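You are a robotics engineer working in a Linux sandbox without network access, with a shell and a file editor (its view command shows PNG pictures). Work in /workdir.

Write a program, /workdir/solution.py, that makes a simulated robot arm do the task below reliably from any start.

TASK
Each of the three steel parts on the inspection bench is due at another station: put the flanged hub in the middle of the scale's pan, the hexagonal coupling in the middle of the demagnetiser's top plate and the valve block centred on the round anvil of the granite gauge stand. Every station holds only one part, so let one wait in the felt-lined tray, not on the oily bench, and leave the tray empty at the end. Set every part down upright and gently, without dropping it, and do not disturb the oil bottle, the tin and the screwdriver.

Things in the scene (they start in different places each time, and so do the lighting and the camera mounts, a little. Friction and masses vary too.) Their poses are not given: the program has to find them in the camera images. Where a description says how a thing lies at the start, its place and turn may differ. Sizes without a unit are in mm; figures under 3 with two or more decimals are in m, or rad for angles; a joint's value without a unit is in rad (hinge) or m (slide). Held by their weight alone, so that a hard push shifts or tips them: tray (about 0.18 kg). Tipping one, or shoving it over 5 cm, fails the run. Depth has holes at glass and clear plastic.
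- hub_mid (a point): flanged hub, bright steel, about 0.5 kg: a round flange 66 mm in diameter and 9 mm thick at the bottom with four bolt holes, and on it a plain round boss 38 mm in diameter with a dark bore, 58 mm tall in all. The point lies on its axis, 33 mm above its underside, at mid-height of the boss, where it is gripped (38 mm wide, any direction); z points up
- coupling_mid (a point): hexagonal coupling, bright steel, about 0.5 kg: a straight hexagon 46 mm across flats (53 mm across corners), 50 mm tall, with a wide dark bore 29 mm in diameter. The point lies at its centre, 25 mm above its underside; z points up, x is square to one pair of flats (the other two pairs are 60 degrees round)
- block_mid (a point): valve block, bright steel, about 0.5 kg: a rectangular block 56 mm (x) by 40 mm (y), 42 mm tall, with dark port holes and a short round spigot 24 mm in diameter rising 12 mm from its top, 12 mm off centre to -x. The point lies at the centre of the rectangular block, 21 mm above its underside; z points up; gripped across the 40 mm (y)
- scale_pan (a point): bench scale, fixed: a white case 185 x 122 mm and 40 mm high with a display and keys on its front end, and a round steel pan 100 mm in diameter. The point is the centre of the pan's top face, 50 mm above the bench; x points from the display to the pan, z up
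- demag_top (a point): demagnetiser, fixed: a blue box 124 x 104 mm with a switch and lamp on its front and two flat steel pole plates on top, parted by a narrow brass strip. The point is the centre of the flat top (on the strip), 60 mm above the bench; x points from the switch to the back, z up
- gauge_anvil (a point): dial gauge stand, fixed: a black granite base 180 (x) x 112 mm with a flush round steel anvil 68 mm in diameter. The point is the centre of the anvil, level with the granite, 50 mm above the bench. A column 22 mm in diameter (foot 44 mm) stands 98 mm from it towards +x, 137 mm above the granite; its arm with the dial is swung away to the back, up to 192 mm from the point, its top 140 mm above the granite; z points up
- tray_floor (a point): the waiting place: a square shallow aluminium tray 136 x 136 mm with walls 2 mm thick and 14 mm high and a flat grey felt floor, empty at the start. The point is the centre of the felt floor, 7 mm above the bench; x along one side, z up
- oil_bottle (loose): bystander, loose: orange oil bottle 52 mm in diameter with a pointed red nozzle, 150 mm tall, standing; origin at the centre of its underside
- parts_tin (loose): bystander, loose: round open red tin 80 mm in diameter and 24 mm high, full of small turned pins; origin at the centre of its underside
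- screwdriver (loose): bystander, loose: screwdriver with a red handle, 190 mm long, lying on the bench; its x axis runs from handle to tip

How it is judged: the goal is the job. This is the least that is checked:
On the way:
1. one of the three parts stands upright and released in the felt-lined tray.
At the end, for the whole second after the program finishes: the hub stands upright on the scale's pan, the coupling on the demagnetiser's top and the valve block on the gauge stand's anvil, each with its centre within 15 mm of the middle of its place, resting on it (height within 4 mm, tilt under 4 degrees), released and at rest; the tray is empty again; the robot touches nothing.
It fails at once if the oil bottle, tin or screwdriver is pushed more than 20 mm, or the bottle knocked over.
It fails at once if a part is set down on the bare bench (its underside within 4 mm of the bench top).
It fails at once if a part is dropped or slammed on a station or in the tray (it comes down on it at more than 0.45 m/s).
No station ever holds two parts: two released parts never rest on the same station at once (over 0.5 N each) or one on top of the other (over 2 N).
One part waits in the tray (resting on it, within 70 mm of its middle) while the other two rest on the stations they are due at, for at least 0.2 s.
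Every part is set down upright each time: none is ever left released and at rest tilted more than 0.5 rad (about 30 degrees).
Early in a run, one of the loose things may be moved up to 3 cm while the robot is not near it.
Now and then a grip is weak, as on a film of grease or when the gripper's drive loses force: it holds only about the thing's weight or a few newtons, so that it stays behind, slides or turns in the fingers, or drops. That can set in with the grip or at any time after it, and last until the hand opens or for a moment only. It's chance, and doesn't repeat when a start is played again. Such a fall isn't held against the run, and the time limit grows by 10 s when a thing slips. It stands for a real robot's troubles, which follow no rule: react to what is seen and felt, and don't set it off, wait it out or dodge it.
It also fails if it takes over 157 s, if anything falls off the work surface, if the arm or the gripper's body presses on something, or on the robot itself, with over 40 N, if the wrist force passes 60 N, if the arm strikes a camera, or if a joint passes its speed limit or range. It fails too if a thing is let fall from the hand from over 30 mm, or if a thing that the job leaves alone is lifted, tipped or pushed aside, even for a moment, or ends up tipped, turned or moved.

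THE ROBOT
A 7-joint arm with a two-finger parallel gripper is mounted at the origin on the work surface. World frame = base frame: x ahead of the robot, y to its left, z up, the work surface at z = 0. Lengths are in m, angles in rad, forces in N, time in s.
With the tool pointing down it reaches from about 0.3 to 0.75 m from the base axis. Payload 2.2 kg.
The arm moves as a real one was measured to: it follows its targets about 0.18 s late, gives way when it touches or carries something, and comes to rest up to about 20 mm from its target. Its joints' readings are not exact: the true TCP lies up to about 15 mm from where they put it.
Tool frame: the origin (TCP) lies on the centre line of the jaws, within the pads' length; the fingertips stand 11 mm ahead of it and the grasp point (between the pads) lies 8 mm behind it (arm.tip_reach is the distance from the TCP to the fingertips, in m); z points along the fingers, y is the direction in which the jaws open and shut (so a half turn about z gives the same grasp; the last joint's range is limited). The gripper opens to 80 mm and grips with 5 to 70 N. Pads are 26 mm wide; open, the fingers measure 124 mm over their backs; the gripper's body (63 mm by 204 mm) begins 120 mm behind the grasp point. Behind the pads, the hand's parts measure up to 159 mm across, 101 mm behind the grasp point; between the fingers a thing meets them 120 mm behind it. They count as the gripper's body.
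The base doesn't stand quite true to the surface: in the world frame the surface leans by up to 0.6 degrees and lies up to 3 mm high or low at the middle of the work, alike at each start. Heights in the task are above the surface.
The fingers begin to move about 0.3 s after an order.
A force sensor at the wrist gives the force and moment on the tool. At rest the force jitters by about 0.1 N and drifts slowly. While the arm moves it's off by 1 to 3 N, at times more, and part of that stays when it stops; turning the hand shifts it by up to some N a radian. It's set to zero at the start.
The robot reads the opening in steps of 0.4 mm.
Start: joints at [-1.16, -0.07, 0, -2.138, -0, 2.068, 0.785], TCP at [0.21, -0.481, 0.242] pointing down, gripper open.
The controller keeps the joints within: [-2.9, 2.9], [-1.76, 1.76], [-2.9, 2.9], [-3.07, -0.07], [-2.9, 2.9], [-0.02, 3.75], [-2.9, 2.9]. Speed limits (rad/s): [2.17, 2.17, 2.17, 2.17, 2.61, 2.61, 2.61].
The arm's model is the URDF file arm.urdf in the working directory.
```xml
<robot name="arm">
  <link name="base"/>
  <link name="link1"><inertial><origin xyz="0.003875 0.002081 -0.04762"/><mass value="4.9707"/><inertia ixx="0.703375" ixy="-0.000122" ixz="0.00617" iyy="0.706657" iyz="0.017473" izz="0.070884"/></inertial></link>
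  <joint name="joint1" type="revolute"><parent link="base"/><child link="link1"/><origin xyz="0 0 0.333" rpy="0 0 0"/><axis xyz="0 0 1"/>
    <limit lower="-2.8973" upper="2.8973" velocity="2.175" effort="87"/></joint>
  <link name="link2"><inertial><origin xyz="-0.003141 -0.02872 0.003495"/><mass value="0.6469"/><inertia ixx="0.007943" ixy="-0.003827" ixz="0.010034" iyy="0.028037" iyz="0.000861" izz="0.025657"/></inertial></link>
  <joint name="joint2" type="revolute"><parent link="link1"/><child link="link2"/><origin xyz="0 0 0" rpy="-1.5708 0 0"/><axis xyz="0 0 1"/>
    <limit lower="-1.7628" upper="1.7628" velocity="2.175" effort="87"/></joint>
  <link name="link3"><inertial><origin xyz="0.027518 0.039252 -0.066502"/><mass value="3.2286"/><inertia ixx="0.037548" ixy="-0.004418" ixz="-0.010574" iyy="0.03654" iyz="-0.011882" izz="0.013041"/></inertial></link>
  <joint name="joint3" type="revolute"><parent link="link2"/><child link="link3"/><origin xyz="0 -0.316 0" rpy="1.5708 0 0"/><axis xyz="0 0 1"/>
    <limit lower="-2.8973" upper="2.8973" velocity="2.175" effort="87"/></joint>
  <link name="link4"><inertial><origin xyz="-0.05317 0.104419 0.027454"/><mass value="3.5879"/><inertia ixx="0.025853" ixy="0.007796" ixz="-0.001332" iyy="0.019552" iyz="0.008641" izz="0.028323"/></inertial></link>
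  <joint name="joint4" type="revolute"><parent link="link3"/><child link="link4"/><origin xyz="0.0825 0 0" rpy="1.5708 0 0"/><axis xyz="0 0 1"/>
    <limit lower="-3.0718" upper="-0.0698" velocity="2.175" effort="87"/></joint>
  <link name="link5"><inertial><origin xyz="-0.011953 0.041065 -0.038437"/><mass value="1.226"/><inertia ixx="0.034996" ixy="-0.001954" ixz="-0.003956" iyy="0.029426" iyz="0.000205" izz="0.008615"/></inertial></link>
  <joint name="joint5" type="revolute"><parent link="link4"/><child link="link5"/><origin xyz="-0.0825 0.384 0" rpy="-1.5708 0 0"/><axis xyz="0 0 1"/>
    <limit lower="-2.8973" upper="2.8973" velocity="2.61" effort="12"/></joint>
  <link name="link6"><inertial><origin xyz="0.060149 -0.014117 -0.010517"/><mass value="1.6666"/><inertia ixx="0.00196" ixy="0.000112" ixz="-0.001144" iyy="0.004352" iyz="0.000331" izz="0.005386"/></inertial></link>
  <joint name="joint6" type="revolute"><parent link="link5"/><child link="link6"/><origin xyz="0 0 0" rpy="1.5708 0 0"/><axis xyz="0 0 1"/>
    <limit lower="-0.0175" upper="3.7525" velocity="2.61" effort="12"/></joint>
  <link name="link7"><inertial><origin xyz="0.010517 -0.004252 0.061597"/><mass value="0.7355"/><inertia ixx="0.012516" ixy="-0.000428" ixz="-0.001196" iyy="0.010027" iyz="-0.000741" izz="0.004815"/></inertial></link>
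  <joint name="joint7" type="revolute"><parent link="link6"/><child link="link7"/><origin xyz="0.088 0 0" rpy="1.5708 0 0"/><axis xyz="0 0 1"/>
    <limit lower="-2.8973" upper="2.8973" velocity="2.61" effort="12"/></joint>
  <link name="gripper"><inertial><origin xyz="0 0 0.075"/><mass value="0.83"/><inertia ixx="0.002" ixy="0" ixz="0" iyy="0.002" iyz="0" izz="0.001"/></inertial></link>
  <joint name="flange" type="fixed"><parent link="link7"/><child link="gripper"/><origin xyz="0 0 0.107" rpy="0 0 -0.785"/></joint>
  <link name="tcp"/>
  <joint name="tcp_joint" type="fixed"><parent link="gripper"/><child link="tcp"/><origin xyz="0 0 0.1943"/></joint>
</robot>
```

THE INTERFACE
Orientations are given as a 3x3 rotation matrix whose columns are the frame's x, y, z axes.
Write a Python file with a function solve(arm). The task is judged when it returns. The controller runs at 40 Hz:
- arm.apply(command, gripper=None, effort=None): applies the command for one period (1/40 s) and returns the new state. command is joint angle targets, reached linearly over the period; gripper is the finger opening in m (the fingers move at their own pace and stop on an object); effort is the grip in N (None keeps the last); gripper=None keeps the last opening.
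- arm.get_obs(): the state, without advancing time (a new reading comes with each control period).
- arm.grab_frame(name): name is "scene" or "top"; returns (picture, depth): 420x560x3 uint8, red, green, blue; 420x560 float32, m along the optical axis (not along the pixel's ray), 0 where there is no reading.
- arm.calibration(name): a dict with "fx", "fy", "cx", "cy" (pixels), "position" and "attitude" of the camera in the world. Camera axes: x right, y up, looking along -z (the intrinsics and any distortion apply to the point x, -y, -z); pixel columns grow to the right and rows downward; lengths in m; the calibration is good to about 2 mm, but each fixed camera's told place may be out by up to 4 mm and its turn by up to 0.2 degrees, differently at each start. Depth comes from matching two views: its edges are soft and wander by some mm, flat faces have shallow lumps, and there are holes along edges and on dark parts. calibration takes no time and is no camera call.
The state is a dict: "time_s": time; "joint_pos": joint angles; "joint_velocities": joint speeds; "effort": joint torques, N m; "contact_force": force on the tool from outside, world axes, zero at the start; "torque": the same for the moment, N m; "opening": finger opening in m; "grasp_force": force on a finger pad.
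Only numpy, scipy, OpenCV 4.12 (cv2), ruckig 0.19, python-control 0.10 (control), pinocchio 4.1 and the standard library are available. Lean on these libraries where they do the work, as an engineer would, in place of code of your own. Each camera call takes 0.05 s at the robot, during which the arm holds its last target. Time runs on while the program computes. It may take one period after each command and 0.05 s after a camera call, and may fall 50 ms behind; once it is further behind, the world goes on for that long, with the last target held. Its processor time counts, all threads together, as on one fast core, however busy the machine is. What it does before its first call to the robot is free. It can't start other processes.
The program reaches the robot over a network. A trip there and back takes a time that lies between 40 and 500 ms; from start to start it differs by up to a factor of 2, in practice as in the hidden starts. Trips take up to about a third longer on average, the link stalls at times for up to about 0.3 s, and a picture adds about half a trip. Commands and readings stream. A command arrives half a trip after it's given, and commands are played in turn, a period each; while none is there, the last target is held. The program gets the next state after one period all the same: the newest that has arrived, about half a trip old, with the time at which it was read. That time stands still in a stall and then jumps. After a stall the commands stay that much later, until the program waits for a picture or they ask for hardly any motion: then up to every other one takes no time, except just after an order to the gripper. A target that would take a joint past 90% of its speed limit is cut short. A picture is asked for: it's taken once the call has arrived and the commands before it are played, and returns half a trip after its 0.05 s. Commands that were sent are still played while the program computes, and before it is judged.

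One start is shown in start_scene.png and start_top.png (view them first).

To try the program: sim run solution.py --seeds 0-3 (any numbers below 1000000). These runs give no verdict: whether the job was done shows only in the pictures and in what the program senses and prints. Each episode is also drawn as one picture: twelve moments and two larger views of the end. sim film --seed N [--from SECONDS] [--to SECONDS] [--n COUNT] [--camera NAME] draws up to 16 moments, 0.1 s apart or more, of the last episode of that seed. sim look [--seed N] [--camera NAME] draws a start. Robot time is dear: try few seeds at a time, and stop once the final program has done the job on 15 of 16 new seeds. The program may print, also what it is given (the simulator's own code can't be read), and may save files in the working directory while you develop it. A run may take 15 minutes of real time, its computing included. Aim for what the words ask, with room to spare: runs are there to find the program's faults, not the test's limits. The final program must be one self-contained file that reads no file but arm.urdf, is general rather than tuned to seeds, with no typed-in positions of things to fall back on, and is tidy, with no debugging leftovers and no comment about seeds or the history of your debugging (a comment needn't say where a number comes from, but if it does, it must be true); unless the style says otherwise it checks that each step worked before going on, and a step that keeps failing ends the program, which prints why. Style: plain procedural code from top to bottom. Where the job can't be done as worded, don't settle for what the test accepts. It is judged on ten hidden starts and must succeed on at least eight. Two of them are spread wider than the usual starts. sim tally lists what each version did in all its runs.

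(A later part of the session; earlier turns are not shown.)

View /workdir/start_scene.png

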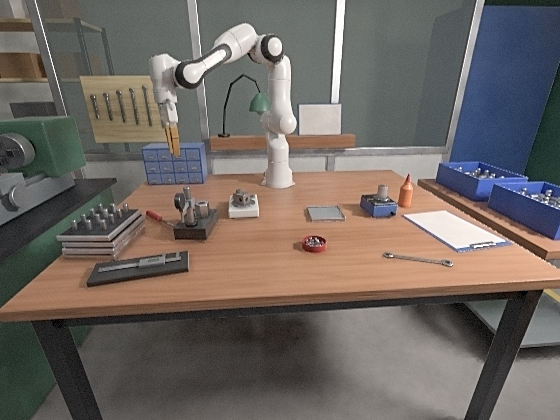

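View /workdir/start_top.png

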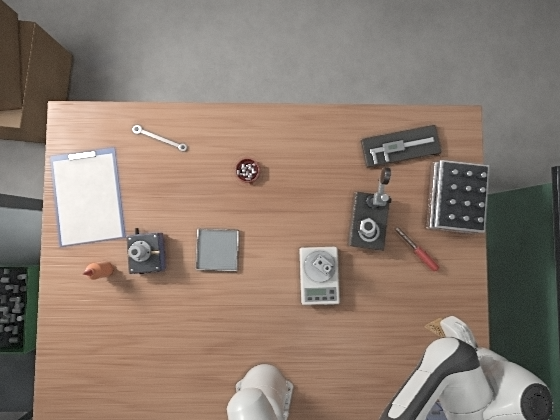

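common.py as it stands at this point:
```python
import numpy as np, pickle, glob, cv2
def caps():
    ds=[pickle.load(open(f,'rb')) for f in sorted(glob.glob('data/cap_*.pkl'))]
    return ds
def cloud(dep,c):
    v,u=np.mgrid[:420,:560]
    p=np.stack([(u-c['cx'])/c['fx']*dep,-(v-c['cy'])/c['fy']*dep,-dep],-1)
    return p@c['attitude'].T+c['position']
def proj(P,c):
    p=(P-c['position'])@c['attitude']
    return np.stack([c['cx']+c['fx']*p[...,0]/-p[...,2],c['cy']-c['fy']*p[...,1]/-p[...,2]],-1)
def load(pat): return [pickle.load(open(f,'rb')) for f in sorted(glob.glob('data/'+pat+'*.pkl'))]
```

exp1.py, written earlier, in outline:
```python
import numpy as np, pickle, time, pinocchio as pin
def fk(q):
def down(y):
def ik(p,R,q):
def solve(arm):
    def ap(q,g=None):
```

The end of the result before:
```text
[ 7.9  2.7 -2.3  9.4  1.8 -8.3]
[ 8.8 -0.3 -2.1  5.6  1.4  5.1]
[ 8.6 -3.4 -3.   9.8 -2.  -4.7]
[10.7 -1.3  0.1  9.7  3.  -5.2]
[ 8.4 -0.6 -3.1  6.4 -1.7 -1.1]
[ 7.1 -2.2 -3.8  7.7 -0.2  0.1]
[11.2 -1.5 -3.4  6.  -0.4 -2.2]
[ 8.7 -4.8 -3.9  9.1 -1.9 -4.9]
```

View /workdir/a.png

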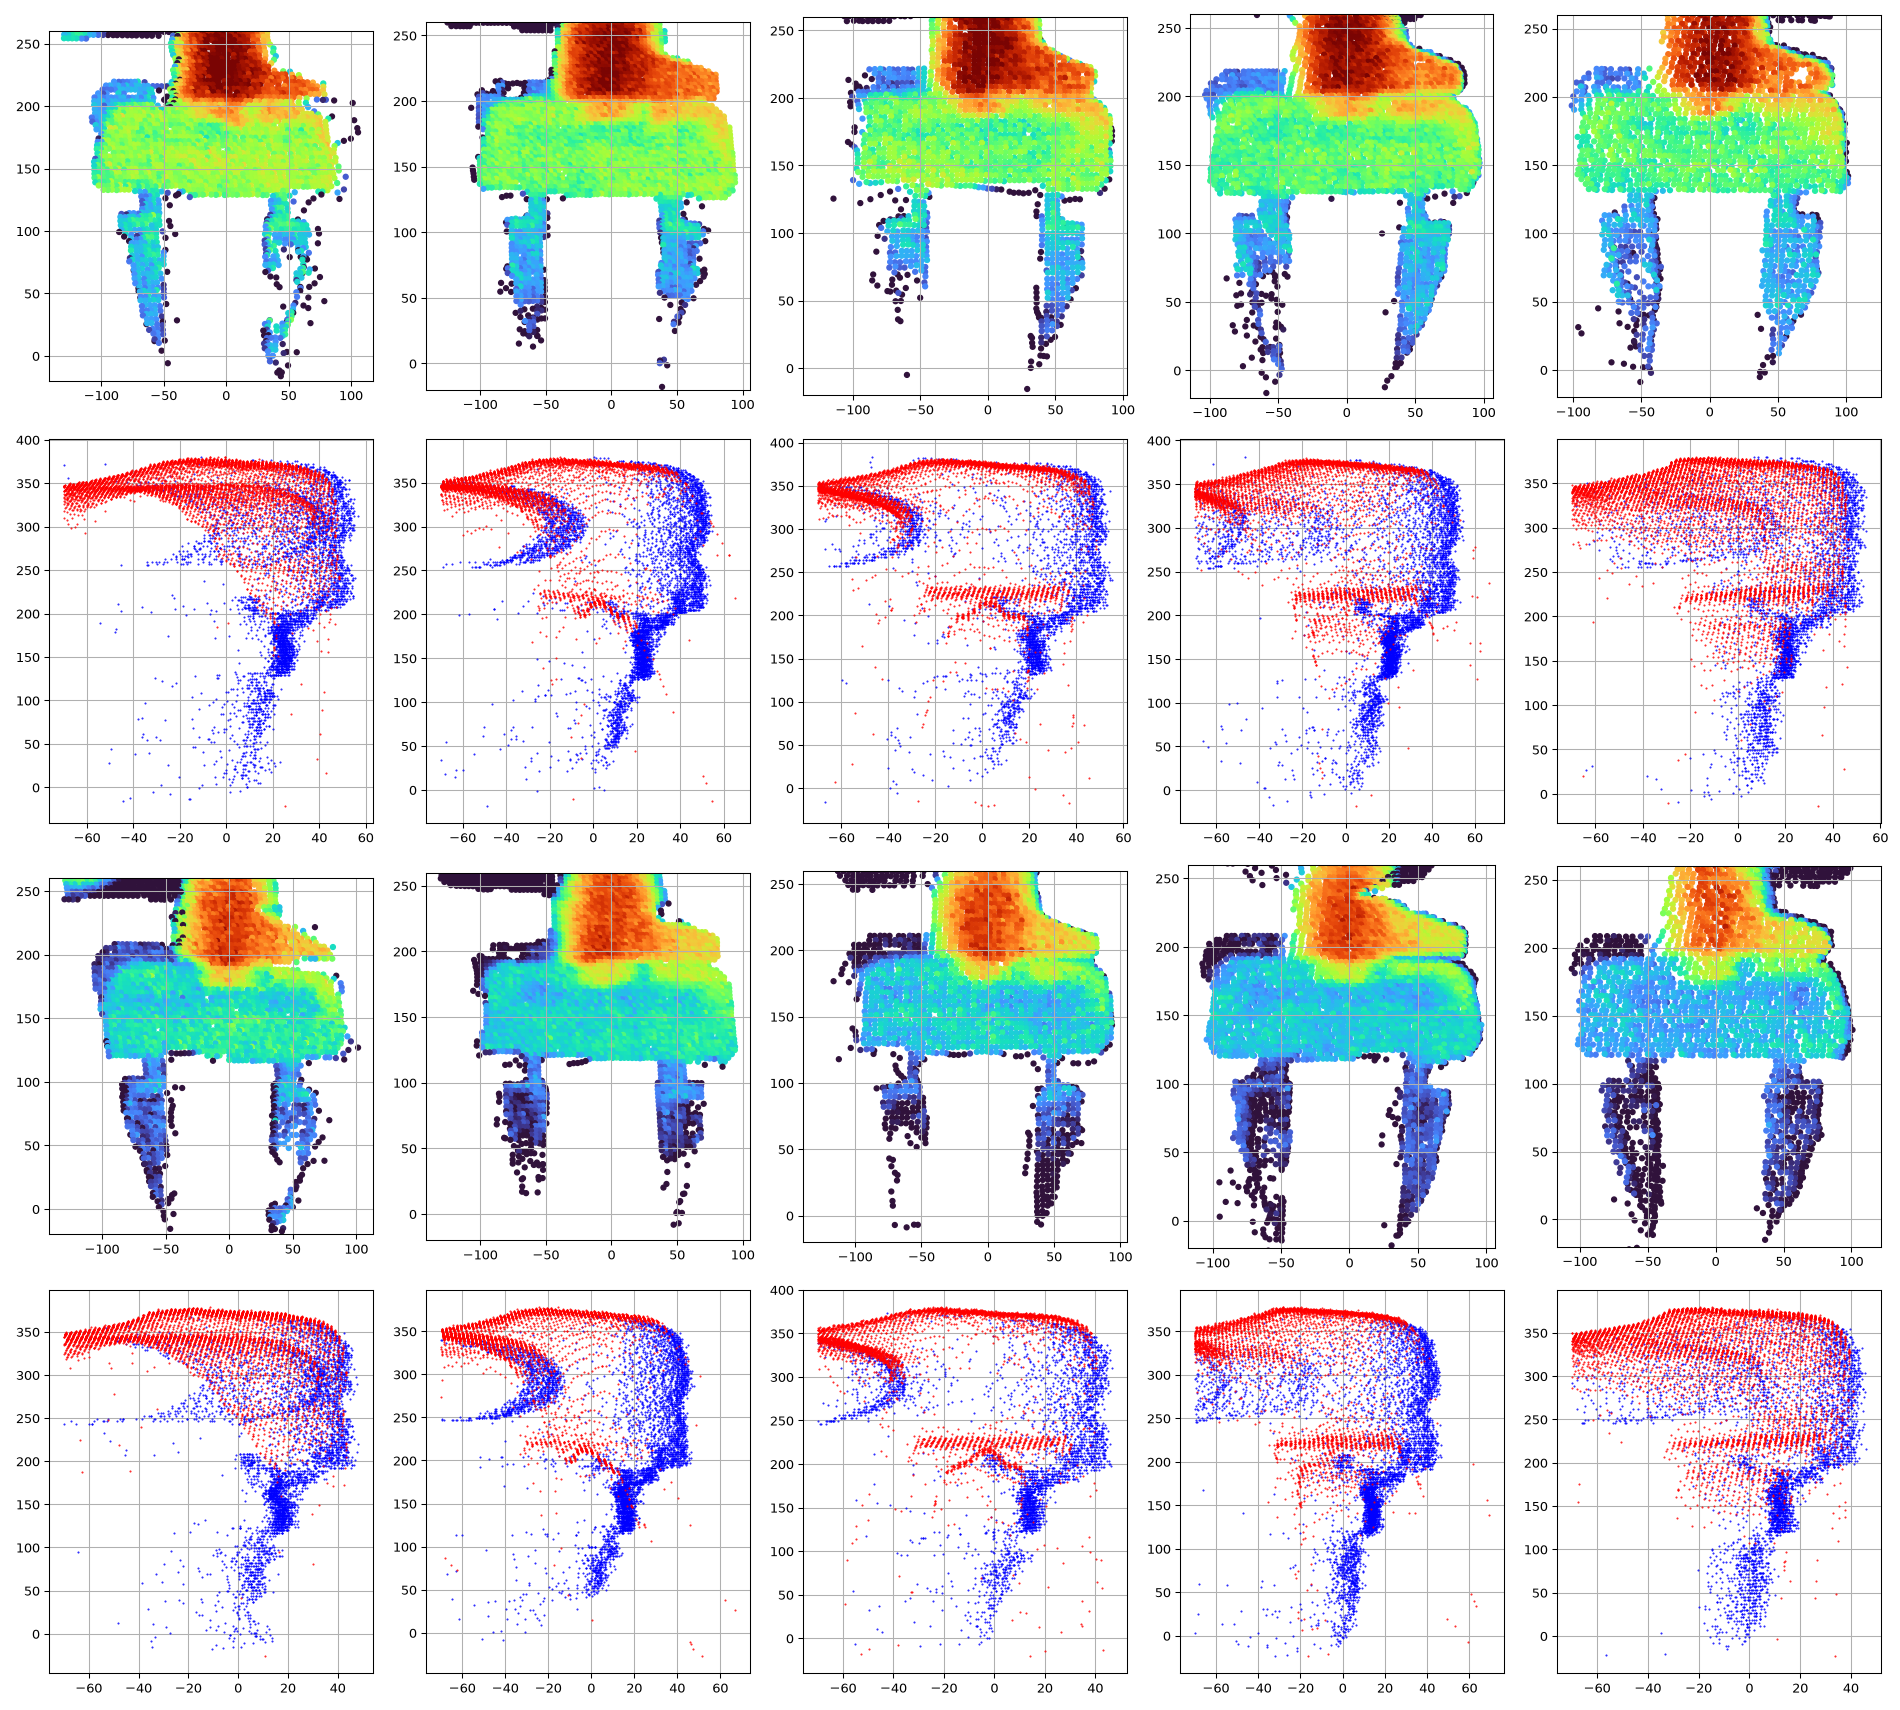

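```bash
cd /workdir; cat > v5.py <<'E'
from common import *
from exp1 import *
from scipy import ndimage as ndi
np.set_printoptions(suppress=True,precision=1,linewidth=150)
L6=M.getFrameId('link6')
T=[]
for k,d in enumerate(load('e1')):
  c=d['cal']['top'];t=[]
  for s in d['shots'][1:]:
    p,R=fk(s['obs']['joint_pos']); H=D.oMf[L6].rotation.copy()
    ax=-R[:,2]; ex=H[:,0]; ey=np.cross(ax,ex); o=p+ax*.372
    g=np.linspace(-.06,.06,241)
    G=o+g[:,None,None]*ex+g[None,:,None]*ey-ax*0.14*g[:,None,None]
    uv=proj(G,c).astype(np.float32); im=cv2.remap(s['top'][0],uv,None,cv2.INTER_LINEAR); t.append(im[...,::-1])
    gr=im.mean(-1); m=gr<(np.median(gr[100:140,100:140])+np.percentile(gr,80))/2
    l,_=ndi.label(m); m=ndi.binary_fill_holes(l==np.bincount(l[100:140,100:140].ravel())[1:].argmax()+1)
    P=cloud(s['top'][1],c); Pm=cv2.remap(P.astype(np.float32),uv,None,cv2.INTER_NEAREST); mi=ndi.binary_erosion(m,iterations=20)
    dz=np.median((Pm-G)[mi]@ax)
    ctr=G[m].mean(0); ray=ctr-c['position']; ctr=ctr+ray*dz/(ray@ax)
    e=(ctr-o)*1e3
    # scene
    P=cloud(s['scene'][1],d['cal']['scene'])[s['scene'][1]>0]; Q=(P-p)@R*1e3
    B=Q[(abs(Q[:,0]-15)<25)&(abs(Q[:,1])<120)&(Q[:,2]<-140)&(Q[:,2]>-170)]
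    print(p*1e3,'cap',e,'rad/tan',np.array([e@ex,e@ey]),'r %.1f'%(np.sqrt(m.sum()/np.pi)*.5),'face %.1f lat %.1f'%(np.median(B[abs(B[:,1])<60,0]),-np.percentile(B[:,1],[3,97]).mean()))
  T.append(np.hstack(t[:8]));print()
cv2.imwrite('a.png',np.vstack(T))
E
python v5.py
```

View /workdir/a.png

```text
[ 420.1 -344.8  254.7] cap [ -69.8 -319.8 -611.2] rad/tan [ 140.3 -291.5] r 57.4 face 25.1 lat 8.9
[ 419.  -345.9  254.6] cap [ -0.5 -19.2  -8.4] rad/tan [ 11.7 -15.1] r 57.4 face 19.2 lat 16.0
[ 599.9 -148.9  262.5] cap [ 5.6  1.1 -0.2] rad/tan [5.2 2.4] r 33.3 face 22.6 lat 3.0
[419.5   1.1 236.6] cap [6.7 0.3 2. ] rad/tan [6.7 0.3] r 33.9 face 22.2 lat 2.1
[419.5   1.1 236.6] cap [6.7 0.4 2. ] rad/tan [6.7 0.3] r 33.9 face 22.2 lat 2.1
[419.6   1.1 236.6] cap [6.7 0.4 1.9] rad/tan [6.6 0.4] r 33.9 face 23.0 lat -11.9
[598.1 149.9 263.5] cap [ 6.5 -0.5  0.4] rad/tan [ 6.2 -2.1] r 32.8 face 21.0 lat -0.8
[421.2 351.2 255. ] cap [  0.5  22.4 -22.9] rad/tan [15.2 16.9] r 55.6 face 20.6 lat -4.0
[421.6 351.5 255.1] cap [ -110.6   731.2 -1096.3] rad/tan [401.  632.5] r 50.0 face nan lat -100.3
[420.3  -0.9 236.3] cap [14.4 -0.   0.6] rad/tan [14.4  0. ] r 37.4 face 21.4 lat 1.1

[ 420.1 -344.8  254.7] cap [ -51.5 -320.4 -621.4] rad/tan [ 154.6 -280.3] r 58.2 face 16.2 lat 6.4
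[ 419.  -345.9  254.6] cap [  8.  -17.3  -7.2] rad/tan [17.1 -8.2] r 55.2 face 14.4 lat 11.3
[ 599.9 -148.9  262.6] cap [-1.5  4.8 -1.4] rad/tan [-2.6  4.3] r 32.3 face 15.2 lat 1.2
[419.5   1.1 236.6] cap [0.2 4.6 1.1] rad/tan [0.2 4.6] r 33.8 face 13.7 lat -0.4
[419.5   1.1 236.6] cap [0.2 4.6 0.9] rad/tan [0.2 4.6] r 33.8 face 13.7 lat 1.1
[419.6   1.1 236.6] cap [0.2 4.6 1. ] rad/tan [0.2 4.6] r 33.9 face 18.1 lat -8.2
[598.1 149.9 263.6] cap [-4.3  4.2  0.4] rad/tan [-3.2  5.1] r 31.2 face 13.1 lat 2.0
[421.1 351.2 255. ] cap [-2.8 18.8 -1.8] rad/tan [ 9.9 16.3] r 55.2 face 11.2 lat -0.9
[421.6 351.6 255.1] cap [-2.8 18.9 -1.8] rad/tan [ 9.9 16.3] r 55.2 face nan lat -92.3
[420.3  -1.  236.3] cap [0.2 4.6 0.8] rad/tan [0.1 4.6] r 33.8 face 13.7 lat 2.2

numpy/_core/fromnumeric.py:3860: RuntimeWarning: Mean of empty slice.
  return _methods._mean(a, axis=axis, dtype=dtype,
numpy/_core/_methods.py:144: RuntimeWarning: invalid value encountered in scalar divide
  ret = ret.dtype.type(ret / rcount)
```

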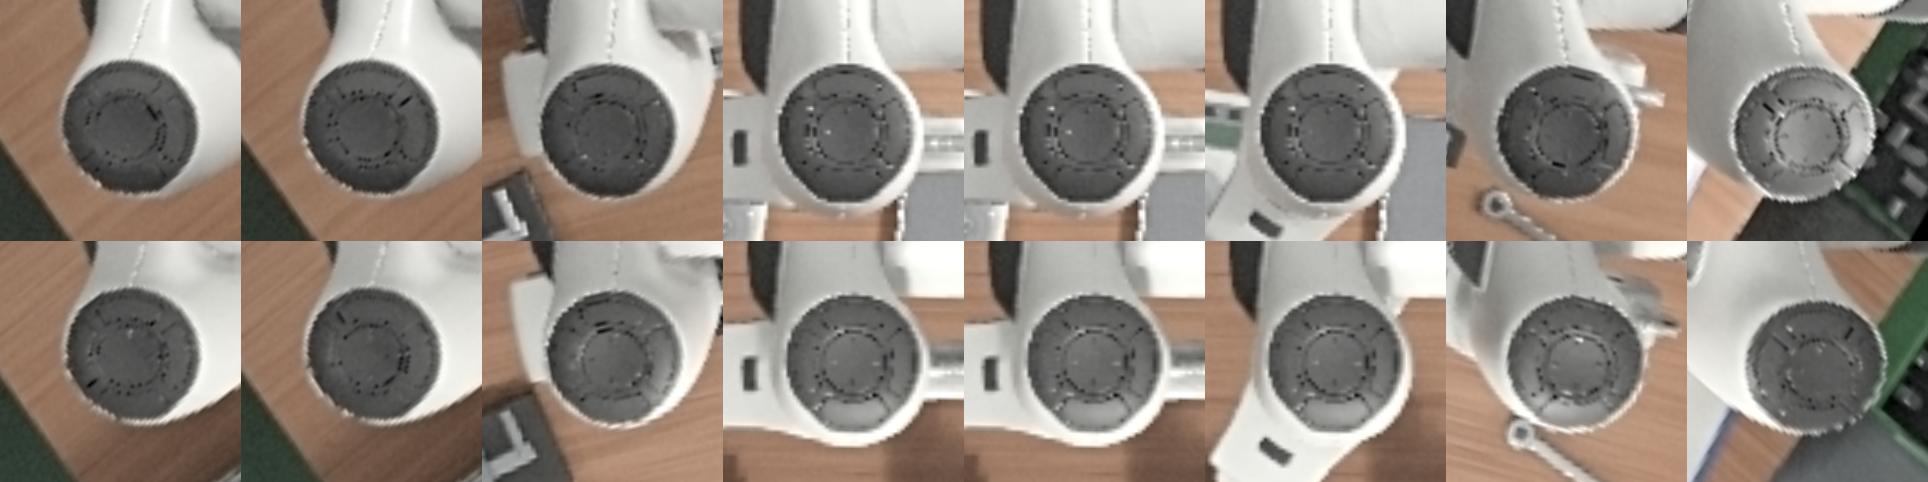

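```bash
cd /workdir; cat > per.py <<'E'
import cv2
import numpy as np
from scipy import ndimage, optimize
cv2.setNumThreads(1)

# Length, width and height of each place's body, and the height on which a part stands there.
PLACES = {
    "scale": dict(size=(0.185, 0.122), body=0.040, top=0.050),
    "demagnetiser": dict(size=(0.124, 0.104), body=0.060, top=0.060),
    "gauge stand": dict(size=(0.180, 0.112), body=0.050, top=0.050),
    "tray": dict(size=(0.136, 0.136), body=0.010, top=0.007),
}
CELL = 0.004
GRID = np.stack(np.meshgrid(np.arange(0.12, 0.9, CELL), np.arange(-0.72, 0.72, CELL), indexing="ij"), -1)

def turn(yaw):
    return np.array([[np.cos(yaw), -np.sin(yaw)], [np.sin(yaw), np.cos(yaw)]])

def project(points, cal):
    p = (points - cal["position"]) @ cal["attitude"]
    return np.stack([cal["cx"] - cal["fx"] * p[..., 0] / p[..., 2], cal["cy"] + cal["fy"] * p[..., 1] / p[..., 2]], -1)

def snapshot(frames, cal):
    depths = np.array([depth for _, depth in frames])
    count = (depths > 0).sum(0)
    depth = np.where(count > 0, depths.sum(0) / np.maximum(count, 1), np.nan)
    v, u = np.indices(depth.shape)
    rays = np.stack([(u - cal["cx"]) / cal["fx"], (cal["cy"] - v) / cal["fy"], -np.ones(u.shape)], -1)
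    points = (rays * depth[..., None]) @ cal["attitude"].T + cal["position"]
    colour = np.mean([picture for picture, _ in frames], 0, dtype=np.float32)
    return dict(cal=cal, points=points, grey=colour.mean(2), warmth=(colour[..., 0] - colour[..., 2]) / (colour[..., 0] + colour[..., 2] + 20))

def fit_bench(view):
    p = view["points"][::2, ::2].reshape(-1, 3)
    p = p[(p[:, 0] > 0.15) & (p[:, 0] < 0.8) & (abs(p[:, 1]) < 0.5) & (abs(p[:, 2]) < 0.03)]
    basis = np.c_[p[:, :2], np.ones(len(p))]
    plane = np.array([0, 0, np.median(p[:, 2])])
    for band in (0.012, 0.006, 0.005):
        near = abs(basis @ plane - p[:, 2]) < band
        plane = np.linalg.lstsq(basis[near], p[near, 2], rcond=None)[0]
    return plane

def above(bench, xy, height):
    xy = np.asarray(xy)
    return np.concatenate([xy, (xy @ bench[:2] + bench[2] + height)[..., None]], -1)

def height_of(bench, points):
    return points[..., 2] - points[..., :2] @ bench[:2] - bench[2]

def sample(view, image, points):
    uv = project(points, view["cal"])
    return ndimage.map_coordinates(image, [uv[..., 1], uv[..., 0]], order=1, cval=np.nan)

def find_rectangle(evidence, size, grid):
    best = (-np.inf, None, None)
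    reach = int(np.hypot(*size) / 2 / CELL) + 5
    offsets = (np.moveaxis(np.indices((2 * reach + 1,) * 2), 0, -1) - reach) * CELL
    for yaw in np.radians(np.arange(-90, 90, 6)):
        outside = (abs(offsets @ turn(yaw)) - np.array(size) / 2).max(-1)
        inner, rim = outside < 0, (outside >= 0) & (outside < 0.012)
        score = cv2.filter2D(evidence, -1, (inner / inner.sum() - rim / rim.sum()).astype(np.float32) / 2, borderType=cv2.BORDER_CONSTANT)
        cell = np.unravel_index(score.argmax(), score.shape)
        if score[cell] > best[0]:
            best = (score[cell], grid[cell], yaw)
    return best

def place_evidence(view,bench,name):
    spec = PLACES[name]
    pts=above(bench, GRID, spec["body"])
    h = sample(view, view["height"], pts) - spec["body"]
    if name=="tray":
        warmth=sample(view, view["warmth"], pts)
        ev=np.where(warmth<0.08,1.,-1.)*(h<0.015)
        ev[(h<-0.009)]=-1
    else:
        ev=np.select([h<-0.007,h<0.007],[-1.,1.],0)
    return ev.astype(np.float32)
E
cat > t1.py <<'E'
from common import caps,load
from per import *
import time
np.set_printoptions(suppress=True,precision=1,linewidth=150)
rows=[]
for d in caps():
    v=snapshot(d['top'][:2],d['cal']['top']); b=fit_bench(v); v['height']=height_of(b,v['points']); t=time.process_time(); r=[]
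    im=np.mean([f[0] for f in d['top']],0).astype(np.float32)
    for n,s in PLACES.items():
        sc,xy,yaw=find_rectangle(place_evidence(v,b,n),s['size'],GRID); print(n,'%.2f'%sc,xy*1e3,'%.0f'%np.degrees(yaw),end=' | ')
        g=np.linspace(.11,-.11,220); L=np.stack(np.meshgrid(g,g,indexing='ij'),-1)
        uv=project(above(b,xy+L@turn(yaw).T,s['top']),v['cal']).astype(np.float32)
        r.append(cv2.remap(im,uv,None,cv2.INTER_CUBIC).clip(0,255).astype(np.uint8)[...,::-1])
    print(time.process_time()-t); rows.append(np.vstack(r))
cv2.imwrite('a.png',np.hstack(rows))
cv2.imwrite('b.png',np.clip(v['warmth']*500+60,0,255).astype(np.uint8))
E
python t1.py
```

View /workdir/a.png

View /workdir/b.png

```text
scale 0.72 [ 356. -256.] 6 | demagnetiser 0.74 [596. 136.] 0 | gauge stand 0.74 [ 620. -104.] 0 | tray 0.91 [408. 404.] -90 | 1.206450556
scale 0.69 [432. -92.] -6 | demagnetiser 0.78 [ 600. -252.] 0 | gauge stand 0.73 [668. 188.] -6 | tray 0.91 [432. 180.] -6 | 1.1933412890000001
scale 0.68 [ 376. -184.] 6 | demagnetiser 0.73 [532.   4.] 0 | gauge stand 0.72 [428. 284.] 0 | tray 0.91 [ 580. -300.] -84 | 1.204728254
scale 0.70 [496. -64.] -6 | demagnetiser 0.75 [544. 104.] -6 | gauge stand 0.76 [620. 288.] -6 | tray 0.88 [ 512. -260.] -90 | 1.1998777140000003
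scale 0.71 [376. 380.] -6 | demagnetiser 0.76 [ 576. -204.] -12 | gauge stand 0.72 [ 560. -368.] -6 | tray 0.92 [444. 196.] -84 | 1.2059104779999998
scale 0.70 [ 444. -408.] -6 | demagnetiser 0.73 [512. 160.] -6 | gauge stand 0.70 [636. 332.] 0 | tray 0.88 [ 468. -140.] -6 | 1.169990619
scale 0.70 [424. 180.] -6 | demagnetiser 0.71 [ 584. -124.] 0 | gauge stand 0.74 [ 444. -328.] -6 | tray 0.82 [596. 332.] -90 | 1.1626775259999995
scale 0.69 [404. 112.] 0 | demagnetiser 0.74 [ 540. -216.] -6 | gauge stand 0.73 [440. 380.] 6 | tray 0.92 [ 460. -420.] -84 | 0.8970420479999994
```

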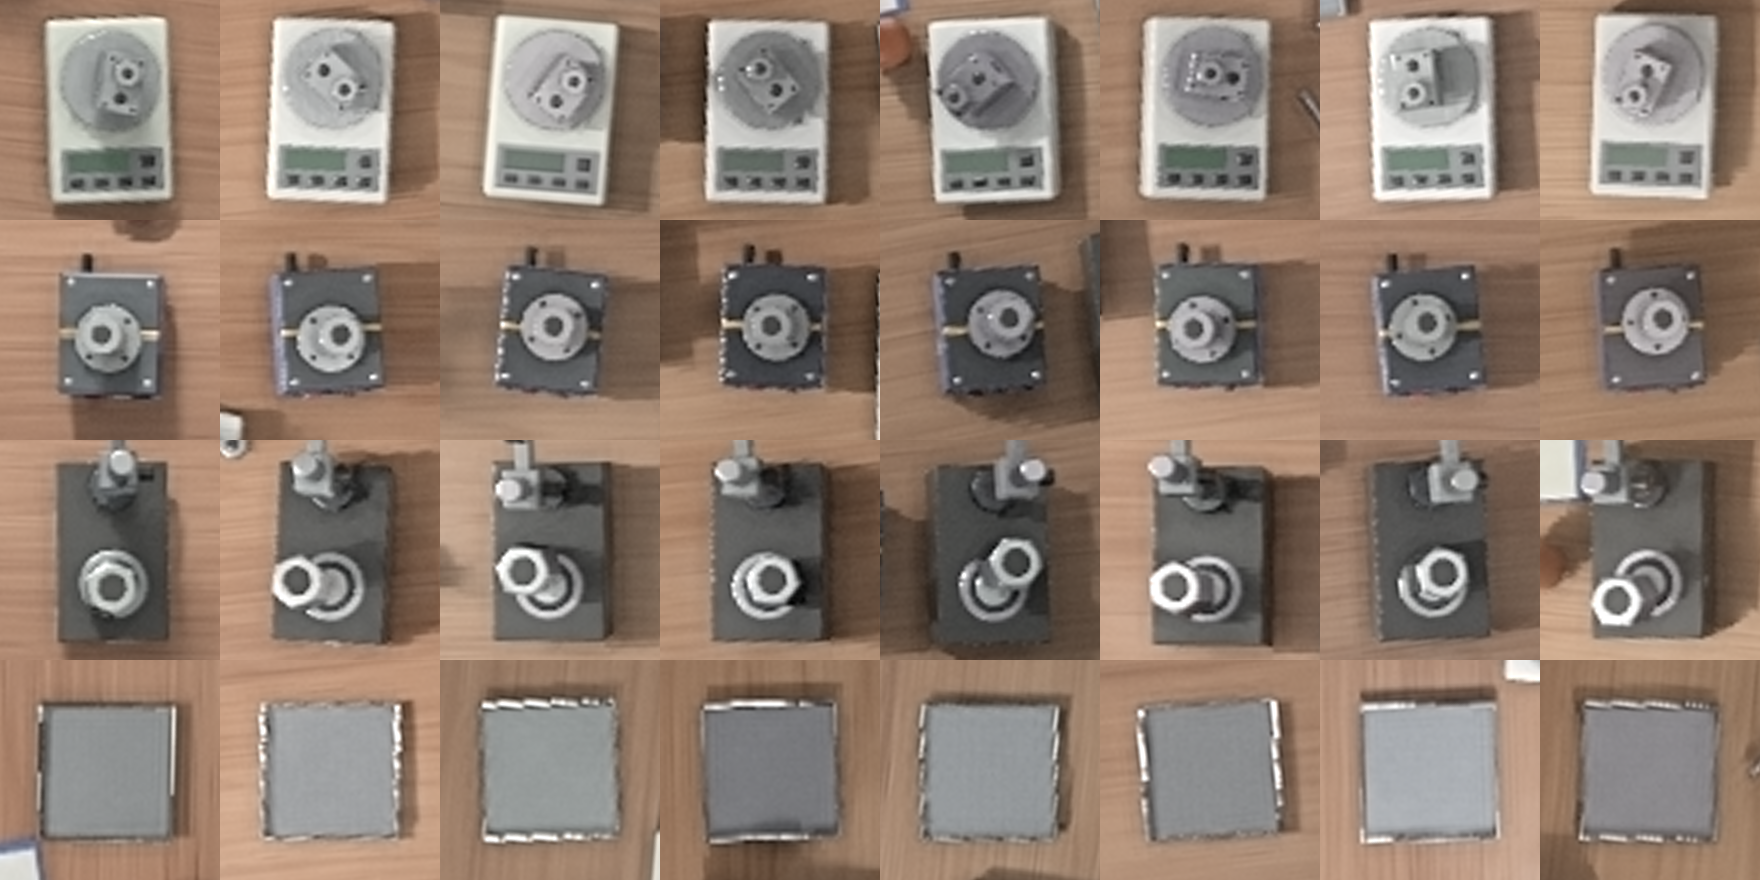

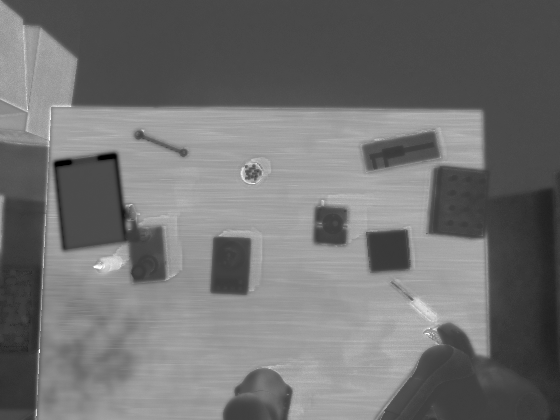

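```bash
cd /workdir; python - <<'E'
s=open('per.py').read()
s=s[:s.index('def find_rectangle')]
s+='''
def box(length, width):
    return lambda p: (abs(p) - (length / 2, width / 2)).max(-1)
def disc(diameter):
    return lambda p: np.linalg.norm(p, axis=-1) - diameter / 2
def hexagon(flats):
    normals = np.array([turn(a)[:, 0] for a in np.radians([0, 60, 120])])
    return lambda p: abs(p @ normals.T).max(-1) - flats / 2

def ring(x, y, z, dark, bright, count=24):
    angles = np.arange(count) * 2 * np.pi / count
    return np.array([[[x + r * np.cos(a), y + r * np.sin(a), z] for r in (dark, bright)] for a in angles])

def flats(z, dark, bright):
    return np.array([[[*(turn(a) @ (r, along)), z] for r in (dark, bright)]
                     for a in np.radians(np.arange(0, 360, 60)) for along in (-0.01, -0.005, 0.005, 0.01)])

PLACES = {
    "scale": dict(outline=box(0.185, 0.122), body=0.040, top=0.050, middle=0.030, marks=ring(0, 0, 0, 0.047, 0.053, 48)),
    "demagnetiser": dict(outline=box(0.124, 0.104), body=0.060, top=0.060, middle=0.0,
        marks=np.vstack([ring(x, y, 0, 0.006, 0.001, 8) for x in (-0.05, 0.05) for y in (-0.041, 0.041)])),
    "gauge stand": dict(outline=box(0.180, 0.112), body=0.050, top=0.050, middle=-0.035, marks=ring(0, 0, 0, 0.037, 0.031, 48)),
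    "tray": dict(outline=box(0.136, 0.136), body=0.010, top=0.007),
}
PARTS = {
    "hub": dict(outline=disc(0.038), face=0.058, period=2*np.pi, marks=ring(0, 0, 0.058, 0.006, 0.012)),
    "coupling": dict(outline=hexagon(0.046), face=0.050, period=np.pi/3, marks=np.vstack([ring(0, 0, 0.05, 0.012, 0.017), flats(0.05, 0.0255, 0.0205)])),
    "block": dict(outline=box(0.056, 0.040), face=0.042, period=2*np.pi, marks=np.vstack([ring(-0.012, 0, 0.054, 0.003, 0.009, 12), ring(0.014, 0, 0.042, 0.003, 0.009, 12)])),
}
def square(xy, half, cell):
    steps = np.arange(-half, half + cell / 2, cell)
    return xy + np.stack(np.meshgrid(steps, steps, indexing="ij"), -1)

def level_evidence(view, bench, grid, level):
    h = sample(view, view["height"], above(bench, grid, level)) - level
    match = np.exp(-0.5 * (h / 0.005) ** 2)
    return np.nan_to_num(np.where(h < 0, 2 * match - 1, match))

def match_outline(evidence, grid, outline, yaws):
    cell = grid[1, 0, 0] - grid[0, 0, 0]
    offsets = square(0, round(0.125 / cell) * cell, cell)
    best = (-np.inf, None, None)
    for yaw in yaws:
        distance = outline(offsets @ turn(yaw))
        inner, rim = distance < 0, (distance >= 0) & (distance < 0.01)
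        kernel = (inner / inner.sum() - rim / rim.sum())[np.ix_((inner|rim).any(1), (inner|rim).any(0))] / 2
        score = cv2.filter2D(evidence.astype(np.float32), -1, kernel.astype(np.float32), borderType=cv2.BORDER_CONSTANT)
        peak = np.unravel_index(score.argmax(), score.shape)
        if score[peak] > best[0]:
            best = (score[peak], grid[peak], yaw)
    return best

def match_marks(view, bench, marks, level, xy, yaws):
    for half, cell in ((0.008, 0.002), (0.002, 0.0005)):
        centres = square(xy, half, cell).reshape(-1, 2)
        turned = np.array([marks[..., :2] @ turn(yaw).T for yaw in yaws])
        grey = sample(view, view["grey"], above(bench, centres[:, None, None, None] + turned, level + marks[..., 2])) + 10
        score = np.nan_to_num(np.tanh(2 * np.log(grey[..., 1] / grey[..., 0]))).mean(-1)
        i, j = np.unravel_index(score.argmax(), score.shape)
        xy, yaw = centres[i], yaws[j]
        yaws = yaw + np.radians(np.arange(-4, 5))
    return score[i, j], xy, yaw

def register(top, scene, bench):
    plane = fit_bench(scene)
    p = scene["points"].reshape(-1, 3)
    keep = (p[:, 0] > 0.25) & (p[:, 0] < 0.85) & (abs(p[:, 1]) < 0.55) & (abs(height_of(plane, p)) < 0.07)
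    p = p[keep]; warmth = ndimage.gaussian_filter(scene["warmth"],0.5).ravel()[keep]
    def correct(points, k):
        d = points[..., :2] - (0.5, 0)
        xy = points[..., :2] + k[:2] + d @ np.array([[k[2], k[3]], [-k[3], k[2]]])
        return above(bench, xy, height_of(plane, points))
    seen = abs(sample(top, top["height"], correct(p, np.zeros(4))) - height_of(plane, p)) < 0.012
    p, warmth = p[seen], warmth[seen]
    image = ndimage.gaussian_filter(top["warmth"], 1)
    def residual(k):
        return sample(top, image, correct(p, k)) * k[4] + k[5] - warmth
    k = optimize.least_squares(residual, [0, 0, 0, 0, 1, 0], loss="soft_l1", f_scale=0.03, x_scale=[.001,.001,.003,.003,.1,.02]).x
    return k, lambda pts: correct(pts,k)
'''
open('per.py','w').write(s)
E
cat > t1.py <<'E'
from common import caps,load
from per import *
import time
np.set_printoptions(suppress=True,precision=1,linewidth=150)
rows=[];acc={}
for d in caps():
    v=snapshot(d['top'][:2],d['cal']['top']); b=fit_bench(v); v['height']=height_of(b,v['points']); t=time.process_time(); r=[]
    im=np.mean([f[0] for f in d['top']],0).astype(np.float32)
    def crop(xy,yaw,z,w,key):
        g=np.linspace(w,-w,221); L=np.stack(np.meshgrid(g,g,indexing='ij'),-1)
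        uv=project(above(b,xy+L@turn(yaw).T,z),v['cal']).astype(np.float32)
        c=cv2.remap(im,uv,None,cv2.INTER_CUBIC).clip(0,255)[...,::-1];acc.setdefault(key,[]).append(c); c=c.astype(np.uint8); c[110,::3]=c[::3,110]=(0,255,0); r.append(c)
    for n,s in list(PLACES.items())[:3]:
        sc,xy,yaw=match_outline(level_evidence(v,b,GRID,s['body']),GRID,s['outline'],np.radians(np.arange(-90,90,6)))
        mid=xy+turn(yaw)[:,0]*s['middle']
        s2,m2,y2=match_marks(v,b,s['marks'],s['top'],mid,yaw+np.radians([0,-4,4]))
        print(n[:5],'%.2f %.2f'%(sc,s2),(m2-mid)@turn(yaw)*1e3,end=' | '); crop(m2,y2 if n[0]=='d' else yaw,s['top'],.066,n)
        res=[]
        for pn,ps in PARTS.items():
            g=square(m2,.08,.002)
            a,pxy,py=match_outline(level_evidence(v,b,g,s['top']+ps['face']),g,ps['outline'],np.arange(0,min(np.pi,ps['period']),np.radians(10)))
            ys=np.radians(np.arange(0,60,6)) if pn=='coupling' else py+np.radians([-8,0,8,172,180,188])
            c,p2,y2=match_marks(v,b,ps['marks'],s['top'],pxy,ys); res.append((a,c,pn,p2,y2,pxy,py))
        print(' '.join('%s %.2f %.2f'%(x[2][0],x[0],x[1]) for x in res),end=' ')
        a,c,pn,p2,y2,pxy,py=max(res); print((p2-pxy)@turn(y2)*1e3,'%.0f'%((np.degrees(y2-py)+30)%60-30),(p2-m2)*1e3); crop(p2,y2,s['top']+PARTS[pn]['face'],.044,pn)
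    t=time.process_time()
    k,_=register(v,snapshot(d['scene'][:2],d['cal']['scene']),b);print('reg',k*1e3,time.process_time()-t); rows.append(np.vstack(r))
rows.append(np.vstack([np.mean(a,0).astype(np.uint8) for a in acc.values()]))
cv2.imwrite('a.png',np.hstack(rows))
E
python t1.py
```

View /workdir/a.png

```text
scale 0.69 0.30 [-3.1 -0.7] | h 0.21 0.16 c 0.47 0.22 b 0.73 0.89 [1.3 2.6] -5 [ 2.5 -4.5]
demag 0.70 0.69 [-2.5  1. ] | h 0.49 0.89 c 0.38 0.29 b 0.33 0.46 [-2.  1.] 1 [-8. -1.]
gauge 0.71 0.81 [1.5 0. ] | h 0.28 0.49 c 0.67 0.74 b 0.47 0.46 [-3.5 -0.6] -4 [-8.5  5.5]
reg [  -2.8    4.8   -1.2   -1.  1121.    16.5] 2.368293328
scale 0.67 0.26 [ 2.6 -5.3] | h 0.18 0.37 c 0.36 0.20 b 0.63 0.91 [-2.5  0.1] 0 [-2.   2.5]
demag 0.73 0.79 [ 4. -1.] | h 0.56 0.92 c 0.44 0.33 b 0.36 0.57 [ 0.2 -1. ] -9 [-10.   1.]
gauge 0.69 0.63 [-2.  -0.2] | h 0.30 0.55 c 0.73 0.82 b 0.49 0.44 [-1.5 -1.7] 5 [ 3. 22.]
reg [ -1.1   0.7   9.   -1.2 965.7  26.1] 2.147114984
scale 0.65 0.22 [ 3. -4.] | h 0.18 0.18 c 0.42 0.25 b 0.63 0.86 [-3.2 -3.2] 2 [-10.5  -2.5]
demag 0.68 0.81 [-0.5 -0.5] | h 0.56 0.90 c 0.40 0.34 b 0.35 0.34 [4.6 0.7] 4 [ 2.5 -5. ]
gauge 0.68 0.59 [-0.5  1. ] | h 0.22 0.52 c 0.77 0.81 b 0.52 0.39 [ 3.6 -0.1] 18 [18. 13.]
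reg [   0.    -3.5    5.1    1.3 1114.3   21.2] 3.6684432670000007
scale 0.66 0.45 [ 0.6 -5.5] | h 0.24 0.25 c 0.46 0.26 b 0.63 0.86 [-3.7 -2.5] 10 [-2.  4.]
demag 0.70 0.83 [ 4.1 -1.1] | h 0.59 0.89 c 0.38 0.35 b 0.34 0.34 [1.  0.2] -10 [-3. -6.]
gauge 0.72 0.82 [-1.5  4.9] | h 0.20 0.51 c 0.69 0.84 b 0.55 0.64 [0.8 2.1] 28 [  1. -20.]
reg [   3.    -2.7    1.3    2.5 1078.2   26.4] 3.894573992999998
scale 0.68 0.58 [-1.6  1.3] | h 0.18 0.28 c 0.32 0.21 b 0.67 0.78 [-2.4 -0.8] 4 [-2.   7.5]
demag 0.71 0.84 [ 2.2 -3.1] | h 0.55 0.91 c 0.41 0.35 b 0.34 0.50 [ 0.8 -2.6] 5 [ 1.  -8.5]
gauge 0.68 0.66 [-0.2 -3. ] | h 0.21 0.56 c 0.80 0.88 b 0.54 0.46 [-3.5  0.3] 0 [ 21.5 -10.5]
reg [  -4.8    0.7    2.2   -3.3 1130.    23.3] 4.599481110999999
scale 0.67 0.31 [ 3.5 -4.2] | h 0.23 0.28 c 0.43 0.23 b 0.66 0.91 [2.4 0.6] -5 [0.  7.5]
demag 0.69 0.74 [1.5 0.2] | h 0.65 0.88 c 0.44 0.31 b 0.37 0.47 [-0.6  1.5] -4 [-4.5  1.5]
gauge 0.67 0.57 [0. 1.] | h 0.17 0.55 c 0.75 0.82 b 0.53 0.41 [ 0.4 -0.2] -10 [-3.5 18. ]
reg [  -1.    -2.     4.7   -0.8 1037.4   31.6] 2.9922557030000014
scale 0.67 0.32 [ 2.7 -2.2] | h 0.17 0.19 c 0.34 0.23 b 0.70 0.86 [-0.5  1.5] 0 [-0.5  9.5]
demag 0.67 0.82 [0.5 0. ] | h 0.64 0.89 c 0.42 0.36 b 0.36 0.35 [-1.  -5.5] 0 [1.  6.5]
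gauge 0.70 0.78 [ 1.4 -3.9] | h 0.23 0.53 c 0.72 0.84 b 0.55 0.42 [-1.3 -1.6] -1 [12.  2.]
reg [   1.8   -5.6   -1.     2.9 1015.9   31.4] 3.9129712230000067
scale 0.66 0.24 [ 4. -6.] | h 0.24 0.20 c 0.46 0.20 b 0.70 0.81 [ 1.3 -0.5] -4 [-9.  9.]
demag 0.69 0.78 [ 2.4 -3.3] | h 0.61 0.90 c 0.38 0.29 b 0.35 0.43 [-4.8 -1.8] 8 [ 5.5 -2.5]
gauge 0.69 0.59 [1.8 2.3] | h 0.24 0.53 c 0.72 0.81 b 0.56 0.48 [-2.3  2.7] -15 [-16.5  10.5]
reg [   2.1   -4.7   -2.8   -0.9 1092.5    3. ] 7.948042345999994
```

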